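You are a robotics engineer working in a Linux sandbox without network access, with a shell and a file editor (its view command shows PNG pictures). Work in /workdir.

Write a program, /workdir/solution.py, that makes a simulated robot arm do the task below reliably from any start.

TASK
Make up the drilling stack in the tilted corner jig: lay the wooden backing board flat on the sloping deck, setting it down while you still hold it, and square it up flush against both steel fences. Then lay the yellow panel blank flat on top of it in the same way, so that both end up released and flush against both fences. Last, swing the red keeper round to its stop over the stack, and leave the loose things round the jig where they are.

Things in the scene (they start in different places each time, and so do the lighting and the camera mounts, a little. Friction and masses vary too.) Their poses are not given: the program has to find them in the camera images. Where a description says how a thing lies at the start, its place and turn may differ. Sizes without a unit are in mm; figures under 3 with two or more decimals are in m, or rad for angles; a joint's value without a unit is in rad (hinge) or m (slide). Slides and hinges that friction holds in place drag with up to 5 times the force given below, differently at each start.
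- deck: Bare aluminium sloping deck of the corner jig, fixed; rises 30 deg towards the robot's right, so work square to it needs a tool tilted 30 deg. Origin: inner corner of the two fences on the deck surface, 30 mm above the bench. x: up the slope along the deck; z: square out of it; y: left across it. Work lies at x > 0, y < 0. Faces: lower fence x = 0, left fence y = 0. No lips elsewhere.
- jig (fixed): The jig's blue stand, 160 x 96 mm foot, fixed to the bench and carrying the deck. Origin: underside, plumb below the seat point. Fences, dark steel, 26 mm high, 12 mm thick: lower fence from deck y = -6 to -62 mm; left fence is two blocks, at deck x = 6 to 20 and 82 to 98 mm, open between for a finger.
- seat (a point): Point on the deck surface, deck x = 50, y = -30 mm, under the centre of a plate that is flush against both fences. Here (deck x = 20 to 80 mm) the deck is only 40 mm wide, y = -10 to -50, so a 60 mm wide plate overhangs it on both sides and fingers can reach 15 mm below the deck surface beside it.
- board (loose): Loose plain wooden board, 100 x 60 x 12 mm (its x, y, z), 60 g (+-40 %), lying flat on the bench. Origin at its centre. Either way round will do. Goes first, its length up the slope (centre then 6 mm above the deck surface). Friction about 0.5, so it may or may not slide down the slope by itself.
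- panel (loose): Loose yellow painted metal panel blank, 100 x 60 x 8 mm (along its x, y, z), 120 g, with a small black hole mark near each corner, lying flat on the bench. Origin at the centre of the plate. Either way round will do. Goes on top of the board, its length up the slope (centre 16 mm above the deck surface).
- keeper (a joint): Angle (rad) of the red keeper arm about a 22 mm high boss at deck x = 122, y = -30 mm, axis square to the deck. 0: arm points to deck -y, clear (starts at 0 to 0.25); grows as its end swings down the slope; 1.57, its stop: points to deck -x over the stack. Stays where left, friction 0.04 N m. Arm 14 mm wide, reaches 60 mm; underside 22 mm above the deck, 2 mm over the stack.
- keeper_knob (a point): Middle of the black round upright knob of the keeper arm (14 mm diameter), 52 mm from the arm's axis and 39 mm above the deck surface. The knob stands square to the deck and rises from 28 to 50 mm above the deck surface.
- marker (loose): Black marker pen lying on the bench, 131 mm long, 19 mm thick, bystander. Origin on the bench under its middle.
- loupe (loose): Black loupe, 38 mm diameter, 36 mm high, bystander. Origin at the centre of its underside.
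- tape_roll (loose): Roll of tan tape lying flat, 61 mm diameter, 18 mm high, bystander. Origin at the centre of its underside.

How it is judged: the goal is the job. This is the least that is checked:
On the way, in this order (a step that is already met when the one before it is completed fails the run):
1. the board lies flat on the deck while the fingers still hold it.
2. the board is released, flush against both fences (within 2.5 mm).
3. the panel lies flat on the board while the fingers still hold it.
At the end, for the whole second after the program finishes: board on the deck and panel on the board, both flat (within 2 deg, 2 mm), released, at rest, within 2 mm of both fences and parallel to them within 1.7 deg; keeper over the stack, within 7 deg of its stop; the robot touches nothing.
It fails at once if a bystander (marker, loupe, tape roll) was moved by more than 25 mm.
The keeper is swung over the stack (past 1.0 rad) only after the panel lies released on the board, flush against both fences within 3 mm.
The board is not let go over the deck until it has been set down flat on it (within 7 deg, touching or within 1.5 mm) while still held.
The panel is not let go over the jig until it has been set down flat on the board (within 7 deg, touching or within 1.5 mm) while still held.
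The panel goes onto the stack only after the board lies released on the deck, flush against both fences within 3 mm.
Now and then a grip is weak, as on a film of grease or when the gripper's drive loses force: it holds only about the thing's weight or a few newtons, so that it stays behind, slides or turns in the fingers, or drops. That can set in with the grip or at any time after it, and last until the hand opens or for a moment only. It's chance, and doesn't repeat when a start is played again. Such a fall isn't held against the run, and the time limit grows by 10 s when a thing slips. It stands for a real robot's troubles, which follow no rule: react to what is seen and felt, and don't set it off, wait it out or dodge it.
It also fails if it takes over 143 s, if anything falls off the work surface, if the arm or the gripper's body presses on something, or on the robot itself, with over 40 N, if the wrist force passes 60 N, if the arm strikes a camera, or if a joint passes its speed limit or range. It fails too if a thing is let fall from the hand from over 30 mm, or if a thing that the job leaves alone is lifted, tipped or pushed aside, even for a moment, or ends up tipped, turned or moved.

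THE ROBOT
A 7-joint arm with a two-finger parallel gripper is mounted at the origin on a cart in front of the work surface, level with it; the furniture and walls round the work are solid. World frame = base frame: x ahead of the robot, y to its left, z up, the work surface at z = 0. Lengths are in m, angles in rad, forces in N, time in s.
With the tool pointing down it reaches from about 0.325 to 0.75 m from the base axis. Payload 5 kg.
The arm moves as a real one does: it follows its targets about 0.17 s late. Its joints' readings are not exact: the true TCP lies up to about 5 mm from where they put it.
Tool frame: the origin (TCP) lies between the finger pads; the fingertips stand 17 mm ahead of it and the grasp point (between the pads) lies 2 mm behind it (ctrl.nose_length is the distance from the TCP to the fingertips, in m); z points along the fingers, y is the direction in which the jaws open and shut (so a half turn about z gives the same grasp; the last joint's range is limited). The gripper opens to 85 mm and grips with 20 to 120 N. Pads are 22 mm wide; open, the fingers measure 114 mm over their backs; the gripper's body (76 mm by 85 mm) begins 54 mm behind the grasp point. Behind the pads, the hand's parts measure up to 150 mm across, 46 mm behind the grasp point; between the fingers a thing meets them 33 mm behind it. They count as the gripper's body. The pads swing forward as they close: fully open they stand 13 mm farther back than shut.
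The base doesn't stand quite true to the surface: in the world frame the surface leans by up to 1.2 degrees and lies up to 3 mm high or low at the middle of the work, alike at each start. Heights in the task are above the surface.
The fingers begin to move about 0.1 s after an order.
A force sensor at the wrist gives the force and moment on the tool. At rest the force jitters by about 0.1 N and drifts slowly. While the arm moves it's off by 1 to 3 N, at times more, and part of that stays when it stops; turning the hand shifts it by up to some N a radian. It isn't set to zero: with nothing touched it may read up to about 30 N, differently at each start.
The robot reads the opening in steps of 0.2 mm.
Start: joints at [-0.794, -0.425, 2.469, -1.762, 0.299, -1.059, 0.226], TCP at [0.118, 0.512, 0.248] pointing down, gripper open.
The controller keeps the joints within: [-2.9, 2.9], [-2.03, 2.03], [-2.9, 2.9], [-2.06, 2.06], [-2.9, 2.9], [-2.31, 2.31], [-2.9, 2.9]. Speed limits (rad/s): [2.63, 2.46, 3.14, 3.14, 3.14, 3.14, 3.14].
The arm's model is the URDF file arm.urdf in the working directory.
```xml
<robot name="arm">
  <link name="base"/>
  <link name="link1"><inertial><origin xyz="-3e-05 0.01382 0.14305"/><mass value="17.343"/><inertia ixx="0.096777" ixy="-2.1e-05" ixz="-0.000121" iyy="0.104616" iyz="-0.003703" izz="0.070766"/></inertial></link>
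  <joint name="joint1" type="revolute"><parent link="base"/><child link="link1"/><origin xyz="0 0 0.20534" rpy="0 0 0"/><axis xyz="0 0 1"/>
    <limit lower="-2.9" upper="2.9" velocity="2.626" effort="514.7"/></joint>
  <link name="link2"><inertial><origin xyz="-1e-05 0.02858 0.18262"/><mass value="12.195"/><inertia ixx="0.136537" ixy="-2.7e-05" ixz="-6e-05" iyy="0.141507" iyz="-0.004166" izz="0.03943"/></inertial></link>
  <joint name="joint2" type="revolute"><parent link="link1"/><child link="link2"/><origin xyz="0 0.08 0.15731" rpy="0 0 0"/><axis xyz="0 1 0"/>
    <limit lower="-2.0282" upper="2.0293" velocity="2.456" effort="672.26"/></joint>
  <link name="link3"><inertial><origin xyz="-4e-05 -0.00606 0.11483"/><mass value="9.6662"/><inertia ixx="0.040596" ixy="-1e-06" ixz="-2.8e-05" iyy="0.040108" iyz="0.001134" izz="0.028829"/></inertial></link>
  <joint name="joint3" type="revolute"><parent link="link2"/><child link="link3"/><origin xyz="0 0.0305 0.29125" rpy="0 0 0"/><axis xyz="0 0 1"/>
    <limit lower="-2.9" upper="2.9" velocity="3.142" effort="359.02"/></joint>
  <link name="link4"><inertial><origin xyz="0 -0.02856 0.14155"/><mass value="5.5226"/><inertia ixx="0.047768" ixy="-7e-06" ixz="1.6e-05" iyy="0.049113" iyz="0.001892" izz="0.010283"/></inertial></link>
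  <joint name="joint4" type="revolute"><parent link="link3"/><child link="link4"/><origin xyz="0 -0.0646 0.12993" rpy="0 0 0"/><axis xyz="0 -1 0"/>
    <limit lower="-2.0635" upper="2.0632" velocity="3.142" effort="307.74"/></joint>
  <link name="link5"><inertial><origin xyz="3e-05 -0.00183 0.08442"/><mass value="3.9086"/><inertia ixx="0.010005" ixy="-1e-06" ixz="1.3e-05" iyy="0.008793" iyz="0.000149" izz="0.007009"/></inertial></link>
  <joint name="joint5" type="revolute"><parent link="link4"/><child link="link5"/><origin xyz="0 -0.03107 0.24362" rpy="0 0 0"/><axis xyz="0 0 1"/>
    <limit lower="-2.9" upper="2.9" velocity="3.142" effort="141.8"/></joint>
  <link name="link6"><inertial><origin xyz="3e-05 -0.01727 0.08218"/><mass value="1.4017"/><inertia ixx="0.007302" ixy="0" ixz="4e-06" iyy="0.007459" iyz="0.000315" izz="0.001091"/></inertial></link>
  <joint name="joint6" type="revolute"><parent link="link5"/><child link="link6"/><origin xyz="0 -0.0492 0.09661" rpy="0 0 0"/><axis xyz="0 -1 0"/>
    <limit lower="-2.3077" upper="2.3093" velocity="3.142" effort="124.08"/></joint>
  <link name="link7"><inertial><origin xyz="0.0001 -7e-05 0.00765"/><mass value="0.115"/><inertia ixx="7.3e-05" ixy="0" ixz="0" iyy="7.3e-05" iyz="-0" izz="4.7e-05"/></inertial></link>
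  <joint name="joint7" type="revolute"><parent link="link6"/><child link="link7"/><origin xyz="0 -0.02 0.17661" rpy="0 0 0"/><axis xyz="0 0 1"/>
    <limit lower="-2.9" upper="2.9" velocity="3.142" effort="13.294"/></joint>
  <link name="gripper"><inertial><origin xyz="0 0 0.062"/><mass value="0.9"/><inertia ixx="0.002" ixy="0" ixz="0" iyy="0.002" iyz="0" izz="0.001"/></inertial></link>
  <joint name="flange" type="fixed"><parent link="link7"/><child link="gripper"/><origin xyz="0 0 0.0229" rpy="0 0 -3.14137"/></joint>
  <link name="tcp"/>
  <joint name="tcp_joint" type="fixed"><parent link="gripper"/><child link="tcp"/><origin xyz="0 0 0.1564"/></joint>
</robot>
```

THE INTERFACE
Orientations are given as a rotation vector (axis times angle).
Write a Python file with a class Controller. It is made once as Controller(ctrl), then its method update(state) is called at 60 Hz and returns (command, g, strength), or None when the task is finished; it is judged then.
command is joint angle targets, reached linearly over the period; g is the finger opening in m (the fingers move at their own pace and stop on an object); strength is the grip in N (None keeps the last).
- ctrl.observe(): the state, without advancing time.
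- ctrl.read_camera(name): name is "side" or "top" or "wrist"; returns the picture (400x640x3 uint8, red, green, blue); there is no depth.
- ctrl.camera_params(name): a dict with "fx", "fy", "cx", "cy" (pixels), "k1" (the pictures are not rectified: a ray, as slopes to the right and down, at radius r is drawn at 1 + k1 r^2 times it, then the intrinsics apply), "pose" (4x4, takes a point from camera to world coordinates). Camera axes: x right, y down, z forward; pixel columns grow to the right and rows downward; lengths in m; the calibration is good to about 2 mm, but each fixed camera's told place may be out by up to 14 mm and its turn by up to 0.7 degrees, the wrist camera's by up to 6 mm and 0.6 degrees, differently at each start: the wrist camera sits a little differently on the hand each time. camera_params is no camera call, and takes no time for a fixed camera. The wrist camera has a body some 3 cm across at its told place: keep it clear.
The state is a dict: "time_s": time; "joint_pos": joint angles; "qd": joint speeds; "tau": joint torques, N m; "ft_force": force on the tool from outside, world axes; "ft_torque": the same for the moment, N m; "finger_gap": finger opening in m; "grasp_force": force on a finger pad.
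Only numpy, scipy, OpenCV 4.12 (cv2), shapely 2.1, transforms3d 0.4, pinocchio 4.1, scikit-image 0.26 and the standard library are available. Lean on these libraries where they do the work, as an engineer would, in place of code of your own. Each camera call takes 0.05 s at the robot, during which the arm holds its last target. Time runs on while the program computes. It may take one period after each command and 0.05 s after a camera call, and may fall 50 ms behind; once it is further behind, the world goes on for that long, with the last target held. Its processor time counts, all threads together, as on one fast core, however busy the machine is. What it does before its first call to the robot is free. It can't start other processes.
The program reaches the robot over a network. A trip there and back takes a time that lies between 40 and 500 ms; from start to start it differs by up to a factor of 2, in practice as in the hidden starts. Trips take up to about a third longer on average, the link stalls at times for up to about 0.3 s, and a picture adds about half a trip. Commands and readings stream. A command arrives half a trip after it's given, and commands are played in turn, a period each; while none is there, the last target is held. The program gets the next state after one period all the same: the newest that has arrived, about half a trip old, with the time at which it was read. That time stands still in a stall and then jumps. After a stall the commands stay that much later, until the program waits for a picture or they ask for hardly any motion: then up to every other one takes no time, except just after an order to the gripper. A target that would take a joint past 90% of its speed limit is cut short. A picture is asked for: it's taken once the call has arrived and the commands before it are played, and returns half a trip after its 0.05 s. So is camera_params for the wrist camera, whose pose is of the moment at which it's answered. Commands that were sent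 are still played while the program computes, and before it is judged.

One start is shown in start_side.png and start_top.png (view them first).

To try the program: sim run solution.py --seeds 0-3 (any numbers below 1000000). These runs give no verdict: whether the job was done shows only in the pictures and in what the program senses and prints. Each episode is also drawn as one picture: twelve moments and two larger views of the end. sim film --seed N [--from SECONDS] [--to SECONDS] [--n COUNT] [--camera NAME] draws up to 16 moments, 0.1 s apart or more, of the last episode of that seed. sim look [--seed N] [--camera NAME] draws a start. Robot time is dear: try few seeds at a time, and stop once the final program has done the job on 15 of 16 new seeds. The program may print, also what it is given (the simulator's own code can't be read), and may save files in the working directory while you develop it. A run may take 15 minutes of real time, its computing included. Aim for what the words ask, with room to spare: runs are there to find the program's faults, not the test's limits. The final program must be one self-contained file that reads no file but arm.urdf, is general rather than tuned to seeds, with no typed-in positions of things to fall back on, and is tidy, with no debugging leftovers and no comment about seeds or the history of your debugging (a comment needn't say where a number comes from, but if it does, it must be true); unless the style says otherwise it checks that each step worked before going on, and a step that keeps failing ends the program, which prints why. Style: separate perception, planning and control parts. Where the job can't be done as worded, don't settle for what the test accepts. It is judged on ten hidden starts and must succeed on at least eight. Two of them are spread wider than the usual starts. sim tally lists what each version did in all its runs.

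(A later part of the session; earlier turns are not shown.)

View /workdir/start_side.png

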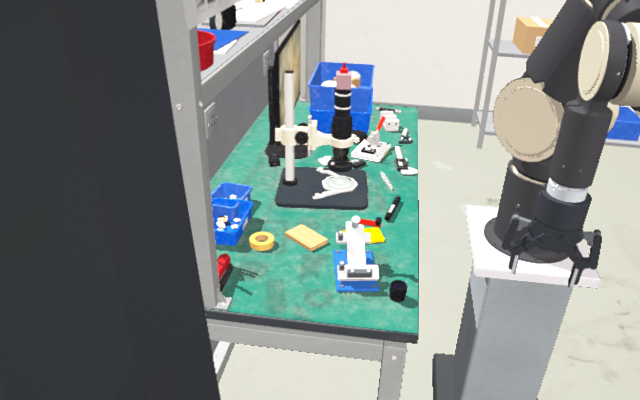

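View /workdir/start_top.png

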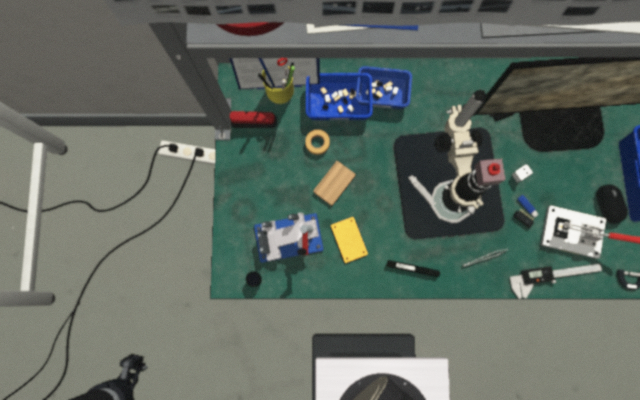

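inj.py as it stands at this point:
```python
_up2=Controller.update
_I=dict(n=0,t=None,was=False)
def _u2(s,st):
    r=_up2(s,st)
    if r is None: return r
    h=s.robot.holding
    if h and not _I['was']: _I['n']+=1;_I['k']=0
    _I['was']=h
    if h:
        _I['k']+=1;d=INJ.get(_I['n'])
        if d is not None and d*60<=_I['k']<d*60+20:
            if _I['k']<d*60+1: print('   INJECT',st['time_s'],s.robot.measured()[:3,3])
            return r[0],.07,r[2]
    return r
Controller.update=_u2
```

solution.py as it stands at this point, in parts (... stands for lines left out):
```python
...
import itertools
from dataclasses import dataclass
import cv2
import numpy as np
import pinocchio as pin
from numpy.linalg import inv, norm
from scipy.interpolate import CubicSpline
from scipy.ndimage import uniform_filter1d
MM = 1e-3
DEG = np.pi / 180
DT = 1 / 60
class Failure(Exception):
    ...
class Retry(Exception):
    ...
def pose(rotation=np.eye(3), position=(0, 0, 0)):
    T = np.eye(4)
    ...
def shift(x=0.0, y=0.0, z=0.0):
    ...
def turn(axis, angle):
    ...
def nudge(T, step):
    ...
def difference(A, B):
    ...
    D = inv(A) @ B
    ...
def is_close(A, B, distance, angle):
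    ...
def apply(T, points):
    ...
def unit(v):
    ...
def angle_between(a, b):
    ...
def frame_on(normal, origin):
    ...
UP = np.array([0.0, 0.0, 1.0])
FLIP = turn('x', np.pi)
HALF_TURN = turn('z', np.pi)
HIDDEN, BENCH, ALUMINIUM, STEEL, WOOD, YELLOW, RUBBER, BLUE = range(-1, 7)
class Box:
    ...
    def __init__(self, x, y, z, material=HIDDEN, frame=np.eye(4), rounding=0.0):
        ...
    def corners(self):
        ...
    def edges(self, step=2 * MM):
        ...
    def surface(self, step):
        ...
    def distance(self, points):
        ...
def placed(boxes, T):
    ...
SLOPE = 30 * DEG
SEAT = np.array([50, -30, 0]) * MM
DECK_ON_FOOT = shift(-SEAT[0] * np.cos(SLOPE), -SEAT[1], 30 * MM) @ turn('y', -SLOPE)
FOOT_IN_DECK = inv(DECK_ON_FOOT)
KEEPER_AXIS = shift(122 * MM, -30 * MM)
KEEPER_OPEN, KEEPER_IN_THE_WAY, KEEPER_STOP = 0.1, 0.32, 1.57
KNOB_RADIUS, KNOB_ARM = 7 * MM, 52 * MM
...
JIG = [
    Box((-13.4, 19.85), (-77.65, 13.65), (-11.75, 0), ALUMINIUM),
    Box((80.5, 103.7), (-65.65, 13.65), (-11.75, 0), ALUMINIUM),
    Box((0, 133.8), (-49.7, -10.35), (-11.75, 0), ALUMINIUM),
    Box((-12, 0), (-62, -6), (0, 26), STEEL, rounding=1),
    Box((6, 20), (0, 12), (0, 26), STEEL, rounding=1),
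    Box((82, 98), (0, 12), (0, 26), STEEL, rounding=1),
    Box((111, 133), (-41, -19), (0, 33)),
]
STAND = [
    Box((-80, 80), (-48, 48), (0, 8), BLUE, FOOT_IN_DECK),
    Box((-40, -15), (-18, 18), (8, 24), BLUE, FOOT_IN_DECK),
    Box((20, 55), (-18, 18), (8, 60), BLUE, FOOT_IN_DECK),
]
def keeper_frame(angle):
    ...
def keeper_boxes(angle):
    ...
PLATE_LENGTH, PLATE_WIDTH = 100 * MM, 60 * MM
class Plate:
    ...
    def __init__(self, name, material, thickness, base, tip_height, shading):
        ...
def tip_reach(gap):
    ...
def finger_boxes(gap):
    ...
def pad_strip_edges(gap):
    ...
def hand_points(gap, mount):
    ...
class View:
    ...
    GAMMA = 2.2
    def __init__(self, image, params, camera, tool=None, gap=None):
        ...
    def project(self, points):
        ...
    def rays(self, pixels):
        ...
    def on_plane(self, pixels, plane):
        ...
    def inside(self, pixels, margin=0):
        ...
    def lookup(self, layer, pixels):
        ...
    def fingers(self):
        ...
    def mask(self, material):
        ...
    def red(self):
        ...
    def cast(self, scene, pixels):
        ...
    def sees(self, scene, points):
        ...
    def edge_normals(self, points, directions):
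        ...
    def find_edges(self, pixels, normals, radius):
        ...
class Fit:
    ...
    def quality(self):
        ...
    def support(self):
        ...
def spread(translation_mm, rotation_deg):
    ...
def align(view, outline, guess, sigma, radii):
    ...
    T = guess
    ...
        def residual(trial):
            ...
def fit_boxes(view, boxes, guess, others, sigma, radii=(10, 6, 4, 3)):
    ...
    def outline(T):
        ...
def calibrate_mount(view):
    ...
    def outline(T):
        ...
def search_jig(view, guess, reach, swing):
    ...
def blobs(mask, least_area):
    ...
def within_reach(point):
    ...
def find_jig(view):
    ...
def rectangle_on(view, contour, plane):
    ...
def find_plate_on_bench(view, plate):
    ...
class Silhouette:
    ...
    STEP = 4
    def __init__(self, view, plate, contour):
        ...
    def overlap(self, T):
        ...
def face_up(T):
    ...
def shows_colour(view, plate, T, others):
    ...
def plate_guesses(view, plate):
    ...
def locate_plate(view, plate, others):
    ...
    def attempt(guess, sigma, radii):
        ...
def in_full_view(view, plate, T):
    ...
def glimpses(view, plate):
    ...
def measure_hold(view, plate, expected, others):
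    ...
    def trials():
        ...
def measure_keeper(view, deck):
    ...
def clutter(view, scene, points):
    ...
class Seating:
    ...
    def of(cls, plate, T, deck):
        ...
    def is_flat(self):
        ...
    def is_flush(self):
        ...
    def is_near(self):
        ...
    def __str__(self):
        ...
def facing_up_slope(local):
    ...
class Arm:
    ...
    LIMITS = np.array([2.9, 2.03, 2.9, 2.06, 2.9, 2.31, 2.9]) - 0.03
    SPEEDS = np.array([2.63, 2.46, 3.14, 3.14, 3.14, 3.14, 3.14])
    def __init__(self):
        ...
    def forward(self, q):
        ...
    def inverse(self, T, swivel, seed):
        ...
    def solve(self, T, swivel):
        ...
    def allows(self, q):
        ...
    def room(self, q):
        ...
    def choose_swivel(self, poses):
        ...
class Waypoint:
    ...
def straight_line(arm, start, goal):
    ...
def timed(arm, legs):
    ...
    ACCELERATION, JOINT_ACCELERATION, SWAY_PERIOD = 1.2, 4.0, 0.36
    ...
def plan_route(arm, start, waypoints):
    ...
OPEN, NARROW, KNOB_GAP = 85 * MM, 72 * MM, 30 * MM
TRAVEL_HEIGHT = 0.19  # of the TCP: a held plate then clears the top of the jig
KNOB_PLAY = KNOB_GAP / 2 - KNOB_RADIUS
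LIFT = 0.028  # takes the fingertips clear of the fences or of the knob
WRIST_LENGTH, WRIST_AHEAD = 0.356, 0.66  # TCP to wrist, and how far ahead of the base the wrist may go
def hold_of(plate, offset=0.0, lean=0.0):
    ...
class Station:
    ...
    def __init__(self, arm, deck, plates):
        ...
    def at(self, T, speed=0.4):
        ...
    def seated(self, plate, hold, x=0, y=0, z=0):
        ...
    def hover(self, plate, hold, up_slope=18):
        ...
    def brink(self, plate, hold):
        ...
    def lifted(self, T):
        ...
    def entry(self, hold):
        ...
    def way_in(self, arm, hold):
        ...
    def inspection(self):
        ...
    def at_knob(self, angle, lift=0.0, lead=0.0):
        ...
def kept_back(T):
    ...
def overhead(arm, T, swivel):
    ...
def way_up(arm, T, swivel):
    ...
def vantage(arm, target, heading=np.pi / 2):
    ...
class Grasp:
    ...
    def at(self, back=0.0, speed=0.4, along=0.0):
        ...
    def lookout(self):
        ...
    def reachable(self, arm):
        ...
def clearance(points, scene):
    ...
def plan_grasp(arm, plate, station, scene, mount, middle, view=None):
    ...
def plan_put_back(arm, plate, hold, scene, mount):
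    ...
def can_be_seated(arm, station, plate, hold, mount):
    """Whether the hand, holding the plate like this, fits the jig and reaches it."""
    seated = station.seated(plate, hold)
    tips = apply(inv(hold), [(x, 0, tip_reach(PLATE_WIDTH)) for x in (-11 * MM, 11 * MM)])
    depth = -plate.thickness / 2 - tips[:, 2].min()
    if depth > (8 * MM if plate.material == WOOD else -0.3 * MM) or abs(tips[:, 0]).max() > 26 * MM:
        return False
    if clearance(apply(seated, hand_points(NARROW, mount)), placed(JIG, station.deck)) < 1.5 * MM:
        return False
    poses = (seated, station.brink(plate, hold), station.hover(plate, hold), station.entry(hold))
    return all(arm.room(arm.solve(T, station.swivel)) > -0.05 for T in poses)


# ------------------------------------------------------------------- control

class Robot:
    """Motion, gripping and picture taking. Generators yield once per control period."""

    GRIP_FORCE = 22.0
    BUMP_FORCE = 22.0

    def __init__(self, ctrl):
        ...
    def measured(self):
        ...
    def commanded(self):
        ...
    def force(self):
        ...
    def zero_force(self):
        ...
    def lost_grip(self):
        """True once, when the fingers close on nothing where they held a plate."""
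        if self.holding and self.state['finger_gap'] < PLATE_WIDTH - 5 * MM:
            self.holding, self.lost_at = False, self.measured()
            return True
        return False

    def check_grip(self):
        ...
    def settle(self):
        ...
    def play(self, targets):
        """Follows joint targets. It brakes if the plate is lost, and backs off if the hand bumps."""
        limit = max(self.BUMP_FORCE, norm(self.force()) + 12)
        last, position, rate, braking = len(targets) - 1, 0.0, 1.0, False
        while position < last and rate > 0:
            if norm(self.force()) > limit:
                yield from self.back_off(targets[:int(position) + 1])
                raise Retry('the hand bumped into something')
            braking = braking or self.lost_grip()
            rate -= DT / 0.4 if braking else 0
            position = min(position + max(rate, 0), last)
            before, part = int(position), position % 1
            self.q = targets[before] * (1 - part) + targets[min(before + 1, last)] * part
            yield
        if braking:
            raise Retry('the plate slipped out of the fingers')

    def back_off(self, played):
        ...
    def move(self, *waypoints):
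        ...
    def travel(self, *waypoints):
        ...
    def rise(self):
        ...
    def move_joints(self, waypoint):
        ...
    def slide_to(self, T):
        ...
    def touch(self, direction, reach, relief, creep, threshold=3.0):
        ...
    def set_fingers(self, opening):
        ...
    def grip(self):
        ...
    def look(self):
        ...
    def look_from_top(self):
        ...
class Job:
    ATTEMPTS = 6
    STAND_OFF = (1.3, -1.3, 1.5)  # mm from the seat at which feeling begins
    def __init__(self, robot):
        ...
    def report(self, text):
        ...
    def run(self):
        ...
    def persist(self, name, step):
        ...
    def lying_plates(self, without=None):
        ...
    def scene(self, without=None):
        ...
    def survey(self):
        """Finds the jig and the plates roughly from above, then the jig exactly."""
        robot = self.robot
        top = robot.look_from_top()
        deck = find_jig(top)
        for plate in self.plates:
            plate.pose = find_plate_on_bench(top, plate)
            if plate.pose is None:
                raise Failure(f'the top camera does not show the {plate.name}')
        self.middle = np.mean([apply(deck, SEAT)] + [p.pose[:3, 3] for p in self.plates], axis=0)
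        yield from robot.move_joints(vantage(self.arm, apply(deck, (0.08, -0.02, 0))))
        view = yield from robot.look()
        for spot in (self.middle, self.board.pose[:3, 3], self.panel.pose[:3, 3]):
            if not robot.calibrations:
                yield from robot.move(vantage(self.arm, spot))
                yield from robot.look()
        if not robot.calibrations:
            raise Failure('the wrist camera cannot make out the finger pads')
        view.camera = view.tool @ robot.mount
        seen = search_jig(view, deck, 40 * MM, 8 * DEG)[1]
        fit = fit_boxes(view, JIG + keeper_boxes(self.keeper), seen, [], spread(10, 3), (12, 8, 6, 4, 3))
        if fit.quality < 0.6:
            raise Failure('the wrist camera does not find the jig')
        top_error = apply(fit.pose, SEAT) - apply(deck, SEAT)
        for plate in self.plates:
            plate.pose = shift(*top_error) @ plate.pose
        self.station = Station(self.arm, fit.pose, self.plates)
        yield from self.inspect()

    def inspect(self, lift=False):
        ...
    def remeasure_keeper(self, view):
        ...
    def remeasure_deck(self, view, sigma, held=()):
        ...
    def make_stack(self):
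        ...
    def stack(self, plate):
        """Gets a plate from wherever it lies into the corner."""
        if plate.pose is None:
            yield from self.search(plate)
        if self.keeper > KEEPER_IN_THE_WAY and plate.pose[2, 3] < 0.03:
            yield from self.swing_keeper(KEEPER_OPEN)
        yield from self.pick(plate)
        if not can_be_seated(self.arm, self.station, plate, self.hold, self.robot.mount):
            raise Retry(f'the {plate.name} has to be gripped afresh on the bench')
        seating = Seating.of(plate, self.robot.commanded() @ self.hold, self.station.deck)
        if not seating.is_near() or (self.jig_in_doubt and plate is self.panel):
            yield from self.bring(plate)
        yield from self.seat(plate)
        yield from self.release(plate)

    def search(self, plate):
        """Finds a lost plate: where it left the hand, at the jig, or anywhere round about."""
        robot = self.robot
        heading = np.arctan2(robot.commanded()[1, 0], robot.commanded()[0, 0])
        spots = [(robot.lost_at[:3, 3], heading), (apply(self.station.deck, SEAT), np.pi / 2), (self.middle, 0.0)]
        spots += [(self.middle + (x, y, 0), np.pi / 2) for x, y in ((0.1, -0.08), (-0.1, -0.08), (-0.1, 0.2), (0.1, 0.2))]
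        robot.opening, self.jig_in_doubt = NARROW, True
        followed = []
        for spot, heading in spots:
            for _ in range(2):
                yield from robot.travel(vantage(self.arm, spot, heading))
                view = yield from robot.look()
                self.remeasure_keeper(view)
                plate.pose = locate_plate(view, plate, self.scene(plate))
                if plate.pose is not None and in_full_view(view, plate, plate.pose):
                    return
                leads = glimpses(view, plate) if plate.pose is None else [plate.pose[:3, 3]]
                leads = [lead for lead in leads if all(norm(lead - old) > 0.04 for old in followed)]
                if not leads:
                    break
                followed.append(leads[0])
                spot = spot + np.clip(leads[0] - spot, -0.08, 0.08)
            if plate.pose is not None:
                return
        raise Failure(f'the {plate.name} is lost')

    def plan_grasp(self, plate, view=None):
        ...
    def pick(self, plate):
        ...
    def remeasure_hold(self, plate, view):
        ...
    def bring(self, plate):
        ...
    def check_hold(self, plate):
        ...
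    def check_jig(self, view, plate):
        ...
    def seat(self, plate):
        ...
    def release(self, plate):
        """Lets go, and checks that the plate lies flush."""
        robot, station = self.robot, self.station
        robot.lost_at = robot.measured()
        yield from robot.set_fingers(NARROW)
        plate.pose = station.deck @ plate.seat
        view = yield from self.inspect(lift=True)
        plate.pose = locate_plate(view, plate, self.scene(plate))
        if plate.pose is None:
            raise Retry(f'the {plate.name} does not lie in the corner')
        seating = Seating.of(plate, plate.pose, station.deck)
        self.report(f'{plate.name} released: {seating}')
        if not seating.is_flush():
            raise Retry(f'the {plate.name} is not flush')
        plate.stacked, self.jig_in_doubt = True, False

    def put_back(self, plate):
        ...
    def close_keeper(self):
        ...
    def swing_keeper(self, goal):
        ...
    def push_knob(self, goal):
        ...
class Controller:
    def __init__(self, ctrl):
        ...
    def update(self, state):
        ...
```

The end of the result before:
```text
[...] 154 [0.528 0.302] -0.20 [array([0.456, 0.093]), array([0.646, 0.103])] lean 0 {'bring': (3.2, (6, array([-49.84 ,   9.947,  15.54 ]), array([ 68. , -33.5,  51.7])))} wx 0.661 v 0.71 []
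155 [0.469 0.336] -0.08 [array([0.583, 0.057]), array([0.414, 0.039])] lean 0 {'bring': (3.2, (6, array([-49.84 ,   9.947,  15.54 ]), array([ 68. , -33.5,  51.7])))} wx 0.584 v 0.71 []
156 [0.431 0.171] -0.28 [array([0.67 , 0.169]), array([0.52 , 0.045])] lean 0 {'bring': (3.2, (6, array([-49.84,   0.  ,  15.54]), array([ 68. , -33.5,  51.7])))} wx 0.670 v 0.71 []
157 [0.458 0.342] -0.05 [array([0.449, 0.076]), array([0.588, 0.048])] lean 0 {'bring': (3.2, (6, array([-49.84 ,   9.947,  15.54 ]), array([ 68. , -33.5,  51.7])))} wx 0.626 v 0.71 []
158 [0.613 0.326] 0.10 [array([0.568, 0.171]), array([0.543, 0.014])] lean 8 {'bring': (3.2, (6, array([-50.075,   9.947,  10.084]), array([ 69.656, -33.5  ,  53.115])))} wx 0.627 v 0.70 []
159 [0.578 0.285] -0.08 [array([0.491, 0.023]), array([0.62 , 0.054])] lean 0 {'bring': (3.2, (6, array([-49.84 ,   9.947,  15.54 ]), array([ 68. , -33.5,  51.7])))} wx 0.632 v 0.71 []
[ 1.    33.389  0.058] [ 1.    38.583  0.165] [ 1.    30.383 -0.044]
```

```bash
cd /workdir; sed -i 's/-3.5, 38 - /-3.5, 41 - /' solution.py; OMP_NUM_THREADS=1 python off.py "range(60)" | tail -8 | cut -c1-260
F='touch True\|mount \[\|drawn'
(cat solution.py wrap.py inj.py; echo "INJ={1:4.3}") > devi.py; sim run devi.py --seeds 17 | grep -v "$F"
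(cat solution.py wrap.py inj.py; echo "INJ={2:3.3}") > devi.py; sim run devi.py --seeds 19 | grep -v "$F"
```

```text
28 [0.587 0.347] 0.22 [array([0.4  , 0.012]), array([0.653, 0.219])] lean 0 {'bring': (1.6, (11, array([-11. , -38. ,  11.9]), array([ 93.183, -31.447,  63.134])))} wx 0.667 v 0.71 []
[ 1.    33.423  0.057] [ 1.    37.767  0.131] [ 1.    30.383 -0.015]
seed 17: stopped at 22.74 s: the force at the wrist passed 60 N (22.74 s, 1.68 s of it while the program computed)
  peaks (forces smoothed over 0.04 s; joint_speed as a share of its limit): {'wrist_N': 62.46, 'joint_speed': 0.7}
  printed:
          grip 16.4 s gap 59.5 [-3.97 -0.34 19.12] hold [-0.   0.   8.4]
          hold [-0.31  0.04  0.03 -0.03  0.05  0.06] 1.00 74
       INJECT 21.2917 [0.54 0.28 0.11]
1 run
seed 19: ran (82.89 s, 2.63 s of it while the program computed)
  peaks (forces smoothed over 0.04 s; joint_speed as a share of its limit): {'wrist_N': 25.49, 'joint_speed': 0.7}
  printed:
          grip 15.5 s gap 59.5 [-6.46  0.27 24.09] hold [-0.   0.   8.4]
          hold [-0.15 -0.23 -0.29 -0.1   0.09 -0.04] 0.99 89
          hold [-0.1  -0.07  0.06  0.    0.08 -0.05] 1.00 54
      28.0 s  board set down: height 0.3 mm, tilt 0.0 deg
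      31.1 s  board released: gaps 0.0 and 0.2 mm, height 0.0 mm, tilt 0.4 deg, skew -0.0 deg
          grip 37.4 s gap 59.3 [-1.31  1.73  7.41] hold [-0.   0.   9.7]
       INJECT 40.725 [0.49 0.31 0.12]
      41.5 s  making the stack: the plate slipped out of the fingers
          grip 50.7 s gap 59.2 [-0.01  1.03  0.39] hold [-0.   0.   9.7]
          hold [-0.19 -0.04 -0.63  0.09 -0.17 -0.11] 1.00 73
          hold [ 0.01 -0.03  0.06  0.12 -0.12 -0.01] 0.98 64
          hold [ 0.02 -0.03 -0.01  0.06 -0.09 -0.05] 1.00 75
          hold [ 0.1  -0.01  0.29  0.01  0.04  0.04] 0.98 45
      67.3 s  panel set down: height 0.8 mm, tilt 0.0 deg
      70.3 s  panel released: gaps 0.0 and 0.2 mm, height 0.1 mm, tilt 0.1 deg, skew 0.0 deg
      81.4 s  keeper at 90 deg
      81.4 s  done
       log 2513 lean 0.0 swivel 0.3999999999999997 jig [0.53 0.34 0.03]
1 run
```

```bash
cd /workdir; sim film --seed 17 --from 21.3 --to 22.74 --n 12 --camera wrist; sim film --seed 17 --from 21.3 --to 22.74 --n 12 --camera side
```

```text
picture: /workdir/pics/part_6_17.png
picture: /workdir/pics/part_7_17.png
```

View /workdir/pics/part_6_17.png

View /workdir/pics/part_7_17.png

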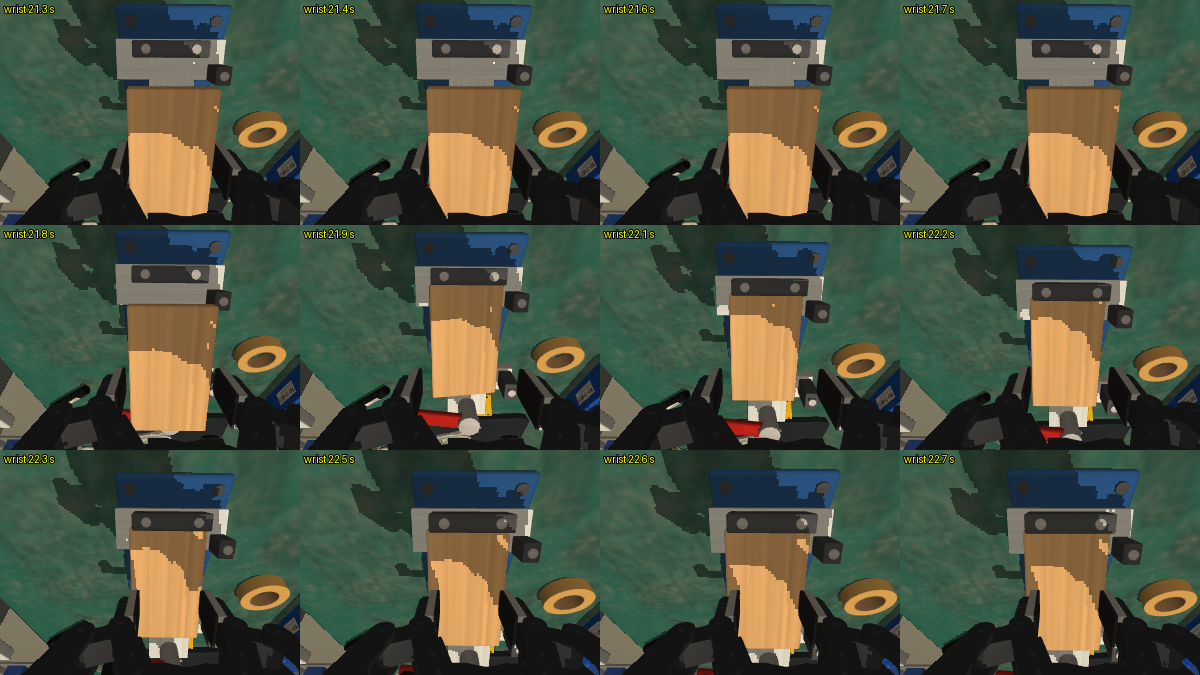

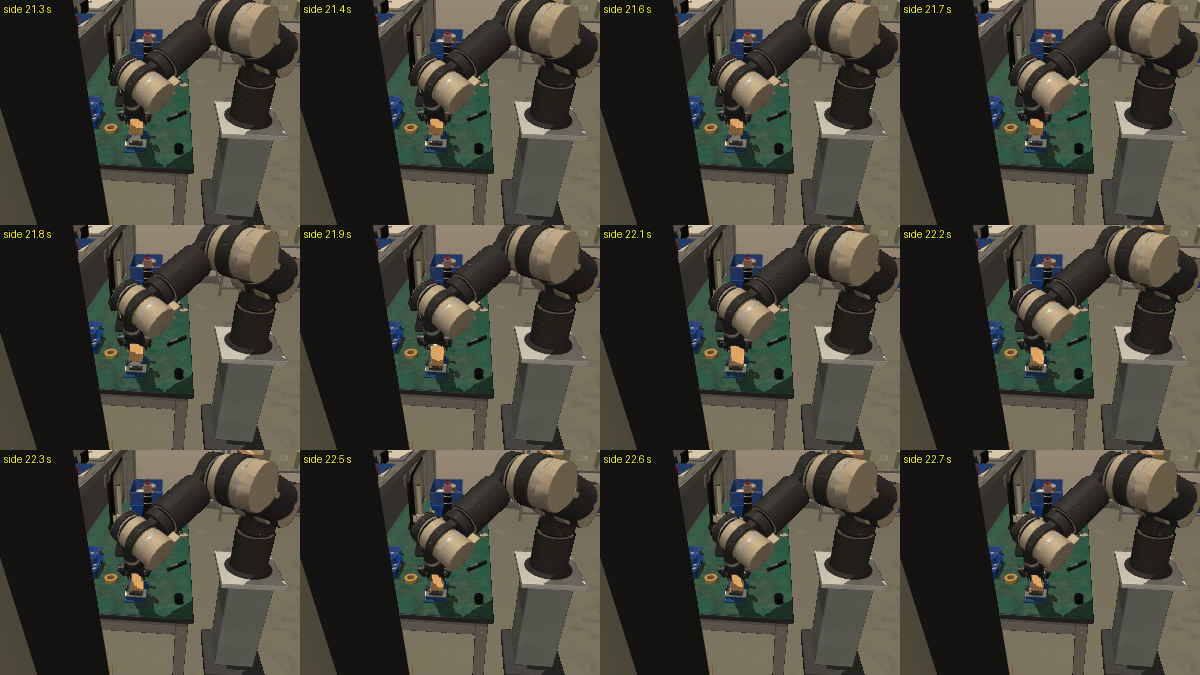

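```bash
cd /workdir; python - <<'EOF'
s=open('solution.py').read()
def rep(a,b):
    global s
    assert s.count(a)==1,(s.count(a),a)
    s=s.replace(a,b)
rep('''        """True once, when the fingers close on nothing where they held a plate."""
        if self.holding and self.state['finger_gap'] < PLATE_WIDTH - 5 * MM:
            self.holding, self.lost_at = False, self.measured()
''','''        """True once, when the fingers close on nothing where they held a plate. They open so as not to land on it."""
        if self.holding and self.state['finger_gap'] < PLATE_WIDTH - 3 * MM:
            self.holding, self.lost_at, self.opening = False, self.measured(), NARROW
''')
rep('''            rate -= DT / 0.4 if braking else 0
''','''            if braking:
                joint_speed = np.abs(targets[int(position) + 1] - targets[int(position)]).max() / DT
                rate -= DT * self.BRAKING / max(joint_speed, 0.1)
''')
rep("    BUMP_FORCE = 22.0\n","    BUMP_FORCE = 22.0\n    BRAKING = 4.0  # rad/s^2\n")
rep("        robot.opening, self.jig_in_doubt = NARROW, True\n","        self.jig_in_doubt = True\n")
open('solution.py','w').write(s)
s=open('inj.py').read()
rep("    r=_up2(s,st)\n","    if s.robot.holding and st['finger_gap']>.0615: st=dict(st,finger_gap=.05)\n    r=_up2(s,st)\n")
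rep("<d*60+20:","<d*60+60:")
open('inj.py','w').write(s)
EOF
F='touch True\|mount \[\|drawn'
(cat solution.py wrap.py inj.py; echo "INJ={1:4.3}") > devi.py; sim run devi.py --seeds 17 | grep -v "$F"
(cat solution.py wrap.py inj.py; echo "INJ={1:2.6}") > devi.py; sim run devi.py --seeds 20 | grep -v "$F"
(cat solution.py wrap.py inj.py; echo "INJ={2:2.4}") > devi.py; sim run devi.py --seeds 21 | grep -v "$F"
```

```text
seed 17: ran (79.77 s, 2.42 s of it while the program computed)
  peaks (forces smoothed over 0.04 s; joint_speed as a share of its limit): {'wrist_N': 23.09, 'joint_speed': 0.7}
  printed:
          grip 16.4 s gap 59.5 [-3.93 -0.65 19.01] hold [-0.   0.   8.4]
          hold [-0.22  0.07  0.14  0.03  0.06 -0.01] 1.00 84
       INJECT 21.2667 [0.54 0.28 0.11]
      21.8 s  making the stack: the plate slipped out of the fingers
          grip 31.6 s gap 59.3 [-0.48  3.82  3.99] hold [-0.   0.   8.4]
          hold [ 0.   -0.09  0.03  0.    0.05  0.12] 1.00 38
      38.9 s  board set down: height 0.3 mm, tilt 0.1 deg
      42.3 s  board released: gaps 0.2 and 0.1 mm, height -0.4 mm, tilt 0.2 deg, skew 0.0 deg
          grip 49.4 s gap 59.3 [-1.83  0.84  5.57] hold [-0.   0.   9.7]
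          hold [-0.47  0.04 -0.22 -0.03  0.02  0.06] 1.00 68
          hold [ 0.07  0.01  0.03 -0.01  0.04  0.13] 1.00 45
      63.7 s  panel set down: height 0.4 mm, tilt 0.0 deg
      67.1 s  panel released: gaps 0.5 and 0.2 mm, height -0.7 mm, tilt 0.5 deg, skew 0.1 deg
      78.2 s  keeper at 90 deg
      78.2 s  done
       log 7277 lean 0.0 swivel -2.220446049250313e-16 jig [0.57 0.31 0.03]
1 run
seed 20: ran (85.55 s, 2.58 s of it while the program computed)
  peaks (forces smoothed over 0.04 s; joint_speed as a share of its limit): {'wrist_N': 26.25, 'joint_speed': 0.7}
  printed:
          grip 15.9 s gap 59.5 [-4.11 -0.14 19.69] hold [-0.   0.   8.4]
       INJECT 18.4583 [0.44 0.22 0.19]
      19.0 s  making the stack: the plate slipped out of the fingers
          grip 28.7 s gap 59.3 [-0.12  0.96  0.52] hold [-0.   0.   8.4]
          hold [-0.33 -0.16  1.13  0.01  0.3  -0.17] 0.96 85
          hold [-0.05 -0.06  0.15 -0.04  0.18 -0.01] 0.96 90
          hold [ 0.04  0.05 -0.19 -0.06  0.11 -0.01] 1.00 87
          hold [ 0.   -0.04  0.11  0.01 -0.02  0.16] 1.00 49
      46.2 s  board set down: height -0.5 mm, tilt 0.1 deg
      49.1 s  board released: gaps 0.4 and 0.1 mm, height -0.5 mm, tilt 0.8 deg, skew 0.0 deg
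          grip 56.1 s gap 59.3 [-1.28  3.07 13.73] hold [-0.   0.   9.7]
          hold [-0.66 -0.06 -0.12 -0.03  0.05  0.03] 0.99 71
          hold [-0.11 -0.16  0.29  0.02  0.07 -0.07] 1.00 47
      69.8 s  panel set down: height -0.2 mm, tilt 0.1 deg
      73.1 s  panel released: gaps 0.2 and 0.2 mm, height -0.4 mm, tilt 0.7 deg, skew 0.0 deg
      84.0 s  keeper at 90 deg
      84.0 s  done
       log 6311 lean 0.0 swivel -2.220446049250313e-16 jig [0.46 0.34 0.03]
1 run
seed 21: ran (89.98 s, 2.34 s of it while the program computed)
  peaks (forces smoothed over 0.04 s; joint_speed as a share of its limit): {'wrist_N': 25.34, 'joint_speed': 0.68}
  printed:
          grip 16.2 s gap 59.5 [-3.81  1.06 17.35] hold [-0.   0.   8.4]
          hold [-0.44  0.02 -0.13  0.    0.    0.04] 0.96 74
          hold [ 0.   -0.14  0.04  0.    0.03  0.03] 0.96 45
      29.7 s  board set down: height 0.1 mm, tilt 0.1 deg
      33.2 s  board released: gaps 0.5 and 0.1 mm, height -0.5 mm, tilt 0.9 deg, skew 0.1 deg
          grip 41.1 s gap 59.5 [-3.94  1.15 22.7 ] hold [-0.   0.   9.7]
       INJECT 43.5083 [0.47 0.2  0.19]
      44.2 s  making the stack: the plate slipped out of the fingers
          grip 56.2 s gap 59.3 [-1.85  2.32  9.57] hold [-0.   0.   9.7]
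          hold [-0.63  0.06  0.1  -0.04  0.05  0.11] 0.96 77
          hold [ 0.    0.07 -0.27 -0.05  0.03 -0.  ] 1.00 64
          hold [ 0.01 -0.01 -0.03  0.01  0.06 -0.  ] 0.99 70
          hold [ 0.   -0.08 -0.07 -0.01 -0.05  0.02] 1.00 44
      73.7 s  panel set down: height 0.1 mm, tilt 0.1 deg
      77.2 s  panel released: gaps 0.3 and 0.0 mm, height -0.4 mm, tilt 0.1 deg, skew 0.0 deg
      88.4 s  keeper at 90 deg
      88.4 s  done
       log 3930 lean 0.0 swivel -2.220446049250313e-16 jig [0.44 0.34 0.03]
1 run
```

```bash
cd /workdir; python - <<'EOF'
s=open('solution.py').read()
def rep(a,b):
    global s
    assert s.count(a)==1,(s.count(a),a)
    s=s.replace(a,b)
rep('''            if plate.pose is None:
                raise Failure(f'the top camera does not show the {plate.name}')
        self.middle = np.mean([apply(deck, SEAT)] + [p.pose[:3, 3] for p in self.plates], axis=0)
''','''        seen = [plate for plate in self.plates if plate.pose is not None]
        spots = [plate.pose[:3, 3] for plate in seen]
        self.middle = np.mean([apply(deck, SEAT)] + spots, axis=0)
''')
rep("for spot in (self.middle, self.board.pose[:3, 3], self.panel.pose[:3, 3]):","for spot in [self.middle] + spots:")
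rep('''        seen = search_jig(view, deck, 40 * MM, 8 * DEG)[1]
        fit = fit_boxes(view, JIG + keeper_boxes(self.keeper), seen,''','''        guess = search_jig(view, deck, 40 * MM, 8 * DEG)[1]
        fit = fit_boxes(view, JIG + keeper_boxes(self.keeper), guess,''')
rep('''        for plate in self.plates:
            plate.pose = shift(*top_error)''','''        for plate in seen:
            plate.pose = shift(*top_error)''')
rep('''        spots = [(robot.lost_at[:3, 3], heading), (apply(self.station.deck, SEAT), np.pi / 2), (self.middle, 0.0)]
        spots += [(self.middle + (x, y, 0), np.pi / 2) for x, y in ((0.1, -0.08), (-0.1, -0.08), (-0.1, 0.2), (0.1, 0.2))]
        self.jig_in_doubt = True
''','''        spots = [] if plate.lost_at is None else [(plate.lost_at, heading), (apply(self.station.deck, SEAT), np.pi / 2)]
        spots += [(self.middle + (x, y, 0), np.pi / 2)
                  for x, y in ((0, 0), (0.1, -0.08), (-0.1, -0.08), (-0.1, 0.2), (0.1, 0.2))]
        self.jig_in_doubt = True
'''.replace("plate.lost_at is None","robot.lost_at is None").replace("(plate.lost_at,","(robot.lost_at[:3, 3],"))
rep('''Finds a lost plate: where''','''Finds a missing plate: where''')
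open('solution.py','w').write(s)
EOF
ls; ls pics | head -30; grep -ln "find_jig" t*.py
```

```text
arm.urdf
d
dev.py
devi.py
ed.py
edg.py
extra.py
ft.py
inj.py
kin.py
m.png
m1.png
m2.png
m3.png
off.py
p1.py
pbase.py
pics
probe.py
probe0.py
s3.txt
show.py
sol_v10.py
solution.py
start_side.png
start_top.png
t1.py
t10.py
t11.py
t12.py
t13.py
t14.py
t2.py
t20.py
t21.py
t22.py
t3.py
t4.py
t5.py
t6.py
t7.py
t8.py
t9.py
vis.py
wrap.py
film_15_10.png
film_15_11.png
film_15_6.png
film_15_7.png
film_15_8.png
film_15_9.png
film_16_12.png
film_17_13.png
film_18_14.png
film_19_15.png
film_1_0.png
film_23_100.png
film_23_101.png
film_23_102.png
film_23_103.png
film_24_16.png
film_25_17.png
film_26_18.png
film_27_17.png
film_28_19.png
film_29_17.png
film_2_0.png
film_30_20.png
film_31_21.png
film_3_0.png
film_5_0.png
film_5_1.png
film_9_2.png
film_9_3.png
film_9_4.png
t8.py
```

```bash
cd /workdir; cat t8.py; ls d | head -60; ls pics | grep -v film | head -50; sim look --seed 500 --camera top
```

```text
from solution import *
import pickle,time
np.set_printoptions(precision=2,suppress=True,linewidth=170)
log,sh=pickle.load(open('d/p1_558555.pkl','rb'));S={s['name']:s for s in sh};arm=Arm()
par=S['top']['par']
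for i in range(1,13):
    v=View(cv2.imread(f'pics/look_{i}.png')[...,::-1].copy(),par,par['pose']);t=time.time();d=find_jig(v);t=time.time()-t
    b=Plate('b',WOOD,12,0,2);p=Plate('p',YELLOW,8,12,2)
    st=Station(arm,d,(b,p))
    print(i-1,'%.2f'%t,apply(d,SEAT),'%.0f'%(np.degrees(np.arctan2(d[1,0],d[0,0]))+90),'%.2f'%search_jig(v,d,.004,.01)[0],st.lean/DEG,'%.1f'%st.swivel,[find_plate_on_bench(v,x)[:2,3] for x in(b,p)])
Ms=inv(arm.forward(S['start']['st']['joint_pos']))@S['start']['par']['pose']
for s in sh[2:]:
    T=arm.forward(s['st']['joint_pos']);v=View(s['im'],s['par'],T@Ms,T,s['st']['finger_gap']);t=time.time();m=calibrate_mount(v);t=time.time()-t
    t2=time.time();L=[locate_plate(v,x,[]) for x in(b,p)];t2=time.time()-t2
    print(s['name'],'%.2f'%t,None if m is None else difference(Ms,m)*[1e3,1e3,1e3,57,57,57],'%.2f'%t2,[None if l is None else (l[:3,3]*1e3,l[:2,2]*57) for l in L])
Ts.pkl
W.npy
p1_558555.pkl
r103.pkl
r1153.pkl
r1174.pkl
r1392.pkl
r1591.pkl
r1650.pkl
r2083.pkl
r250.pkl
r2513.pkl
r2592.pkl
r2632.pkl
r2815.pkl
r2932.pkl
r3209.pkl
r3445.pkl
r3744.pkl
r3930.pkl
r397070.pkl
r4498.pkl
r5942.pkl
r6249.pkl
r6311.pkl
r6911.pkl
r6914.pkl
r7277.pkl
look_1.png
look_10.png
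look_11.png
look_12.png
look_13.png
look_14.png
look_2.png
look_3.png
look_4.png
look_5.png
look_6.png
look_7.png
look_8.png
look_9.png
part_0_0.png
part_1_0.png
part_2_10.png
part_3_14.png
part_4_15.png
part_5_17.png
part_6_17.png
part_7_17.png
picture: /workdir/pics/look_15.png
```

```bash
cd /workdir; for s in $(seq 501 547); do sim look --seed $s --camera top >/dev/null; done
cat > t23.py <<'EOF'
from solution import *
import pickle
np.set_printoptions(precision=2,suppress=True,linewidth=170)
log,sh=pickle.load(open('d/p1_558555.pkl','rb'));par={s['name']:s for s in sh}['top']['par'];arm=Arm();ims=[];R=[]
for i in range(15,63):
    im=cv2.imread(f'pics/look_{i}.png');v=View(im[...,::-1].copy(),par,par['pose']);d=find_jig(v)
    b=Plate('b',WOOD,12,0,2,0);p=Plate('p',YELLOW,8,12,2,0);st=Station(arm,d,(b,p));P=[find_plate_on_bench(v,x) for x in(b,p)]
    if any(x is None for x in P): print(i,'missing',[x is None for x in P])
    else: R.append([*apply(d,SEAT)[:2],np.degrees(np.arctan2(d[1,0],d[0,0]))+90,search_jig(v,d,.004,.01)[0],st.lean/DEG,*P[0][:2,3],*P[1][:2,3]])
    for bx,T in placed(JIG,d)+[(x.box,T) for x,T in zip((b,p),P) if T is not None]:
        for x in v.project(apply(T,bx.edges(.01)[0])): cv2.circle(im,tuple(int(a) for a in np.round(x)),0,(255,0,255))
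    ims.append(im[110:310,200:440])
R=np.array(R);print(R.min(0),R.max(0),sep='\n')
cv2.imwrite('m.png',np.vstack([np.hstack(ims[i:i+8]) for i in range(0,48,8)]))
EOF
python t23.py
```

View /workdir/m.png

```text
[  0.39   0.19 -12.     0.71   0.     0.43   0.01   0.4    0.01]
[ 0.63  0.36 20.    0.8  12.    0.67  0.18  0.69  0.19]
```

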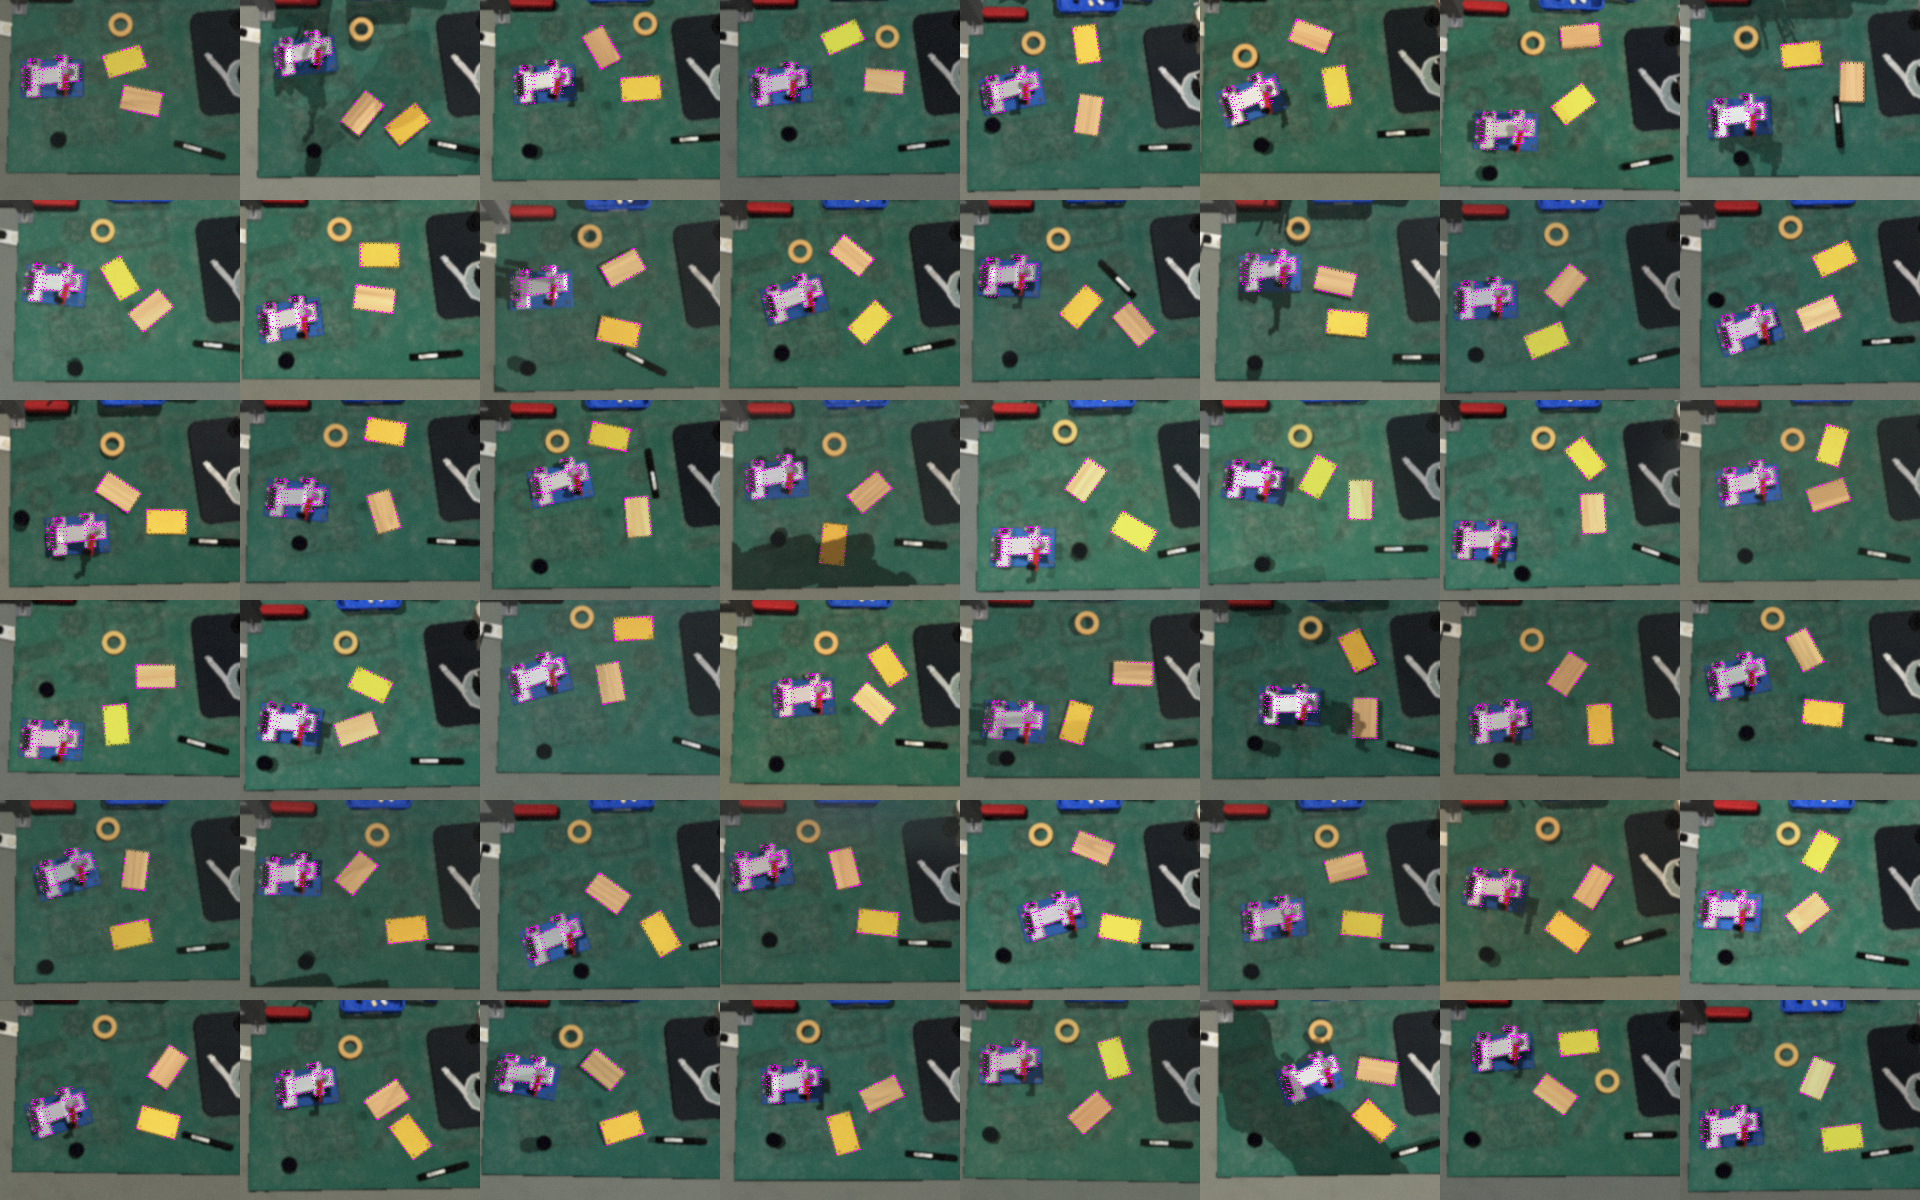

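```bash
cd /workdir; F='touch True\|mount \[\|drawn'
cat solution.py wrap.py > dev.py; for s in 510 539 545; do sim run dev.py --seeds $s | grep -v "$F"; done
(cat solution.py wrap.py; cat <<'EOF'
_ch=Job.check_hold;_n=[0]
def _c(s,p):
    v=yield from _ch(s,p);_n[0]+=1
    if _n[0]==1: raise Retry('FORCED put back')
    return v
Job.check_hold=_c
_fp=find_plate_on_bench
def find_plate_on_bench(v,p): return None if p.name=='panel' else _fp(v,p)
EOF
) > devi.py; sim run devi.py --seeds 519 | grep -v "$F"; sim tally | tail -4
```

```text
seed 510: stopped at 4.01 s: the force at the wrist passed 60 N (4.01 s, 0.97 s of it while the program computed)
  peaks (forces smoothed over 0.04 s; joint_speed as a share of its limit): {'wrist_N': 61.32, 'joint_speed': 0.84}
1 run
seed 539: ran (77.08 s, 2.15 s of it while the program computed)
  peaks (forces smoothed over 0.04 s; joint_speed as a share of its limit): {'wrist_N': 21.44, 'joint_speed': 0.7}
  printed:
          grip 17.3 s gap 59.5 [-5.42  0.19 17.48] hold [-0.   0.   8.4]
          hold [-0.03  0.   -0.16 -0.04  0.08  0.01] 1.00 77
          hold [ 0.   -0.07  0.13  0.01  0.08  0.06] 1.00 39
      33.4 s  board set down: height 0.2 mm, tilt 0.1 deg
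      37.2 s  board released: gaps 0.0 and 0.3 mm, height 0.1 mm, tilt 0.2 deg, skew -0.0 deg
          grip 45.3 s gap 59.3 [-2.48  2.11 15.17] hold [-0.   0.   9.7]
          hold [ 0.05  0.07 -0.08 -0.02  0.06  0.04] 1.00 72
          hold [ 0.2  -0.04  0.01  0.01  0.03  0.11] 1.00 46
      59.8 s  panel set down: height 0.1 mm, tilt 0.1 deg
      63.6 s  panel released: gaps -0.0 and 0.1 mm, height 0.3 mm, tilt 0.1 deg, skew 0.0 deg
      75.4 s  keeper at 90 deg
      75.4 s  done
       log 5340 lean 0.0 swivel 0.19999999999999973 jig [0.51 0.37 0.03]
1 run
seed 545: ran (70.67 s, 2.12 s of it while the program computed)
  peaks (forces smoothed over 0.04 s; joint_speed as a share of its limit): {'wrist_N': 22.05, 'joint_speed': 0.7}
  printed:
          grip 15.2 s gap 59.5 [-1.73  1.9  12.43] hold [-0.   0.   8.4]
          hold [-0.47 -0.09 -0.21 -0.04  0.11 -0.04] 1.00 78
          hold [ 0.   -0.08  0.09  0.01  0.07 -0.02] 1.00 50
      29.6 s  board set down: height -0.5 mm, tilt 0.1 deg
      32.8 s  board released: gaps 0.1 and 0.2 mm, height -0.4 mm, tilt 0.3 deg, skew -0.0 deg
          grip 40.3 s gap 59.3 [-0.85  1.87  8.64] hold [-0.   0.   9.7]
          hold [-0.21 -0.04 -0.14 -0.07  0.11 -0.04] 1.00 78
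          hold [-0.02 -0.08  0.07  0.    0.04 -0.03] 1.00 47
      54.4 s  panel set down: height -0.1 mm, tilt 0.1 deg
      57.5 s  panel released: gaps 0.1 and 0.1 mm, height -0.3 mm, tilt 0.3 deg, skew -0.0 deg
      69.1 s  keeper at 90 deg
      69.1 s  done
       log 246 lean 0.0 swivel -2.220446049250313e-16 jig [0.55 0.23 0.03]
1 run
seed 519: ran (100.1 s, 2.74 s of it while the program computed)
  peaks (forces smoothed over 0.04 s; joint_speed as a share of its limit): {'wrist_N': 28.23, 'joint_speed': 0.7}
  printed:
          grip 15.8 s gap 59.5 [-3.2   1.23 15.05] hold [-0.   0.   8.4]
          hold [-0.15 -0.01  0.02  0.01  0.07  0.03] 0.99 80
      21.1 s  making the stack: FORCED put back
          hold [-0.02  0.02 -0.02 -0.09  0.1  -0.04] 1.00 74
          grip 38.6 s gap 59.5 [-2.51  0.63 10.87] hold [-0.   0.   8.4]
          hold [-0.07 -0.02  0.26  0.04  0.08  0.03] 0.99 80
          hold [ 0.   -0.08  0.06  0.    0.01  0.18] 1.00 43
      51.9 s  board set down: height -0.3 mm, tilt 0.1 deg
      55.2 s  board released: gaps 0.2 and 0.1 mm, height -0.2 mm, tilt 0.4 deg, skew 0.0 deg
          grip 68.1 s gap 59.3 [-6.69  0.3  27.44] hold [-0.   0.   9.7]
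          hold [ 0.46  0.15 -0.65 -0.06 -0.05  0.07] 1.00 78
          hold [-0.05 -0.06 -0.1   0.01 -0.07 -0.07] 0.99 74
          hold [-0.05 -0.08  0.21  0.05  0.    0.06] 1.00 75
          hold [ 0.06  0.01 -0.08 -0.01  0.01  0.1 ] 1.00 43
      84.2 s  panel set down: height 0.4 mm, tilt 0.1 deg
      87.7 s  panel released: gaps 0.1 and 0.1 mm, height -0.2 mm, tilt 0.6 deg, skew 0.0 deg
      98.5 s  keeper at 90 deg
      98.5 s  done
       log 2506 lean 0.0 swivel 0.9999999999999996 jig [0.59 0.35 0.03]
1 run
version 19, devi.py: 1 runs, on seeds 21; peak wrist force 25 N, highest fall 52 mm, largest shift of a thing to be left alone 0 mm
version 20, dev.py: 3 runs, on seeds 510,539,545; peak wrist force 61 N, highest fall 0 mm, largest shift of a thing to be left alone 0 mm
version 21, devi.py: 1 runs, on seeds 519; peak wrist force 28 N, highest fall 0 mm, largest shift of a thing to be left alone 0 mm
The program as it stands hasn't run.
```

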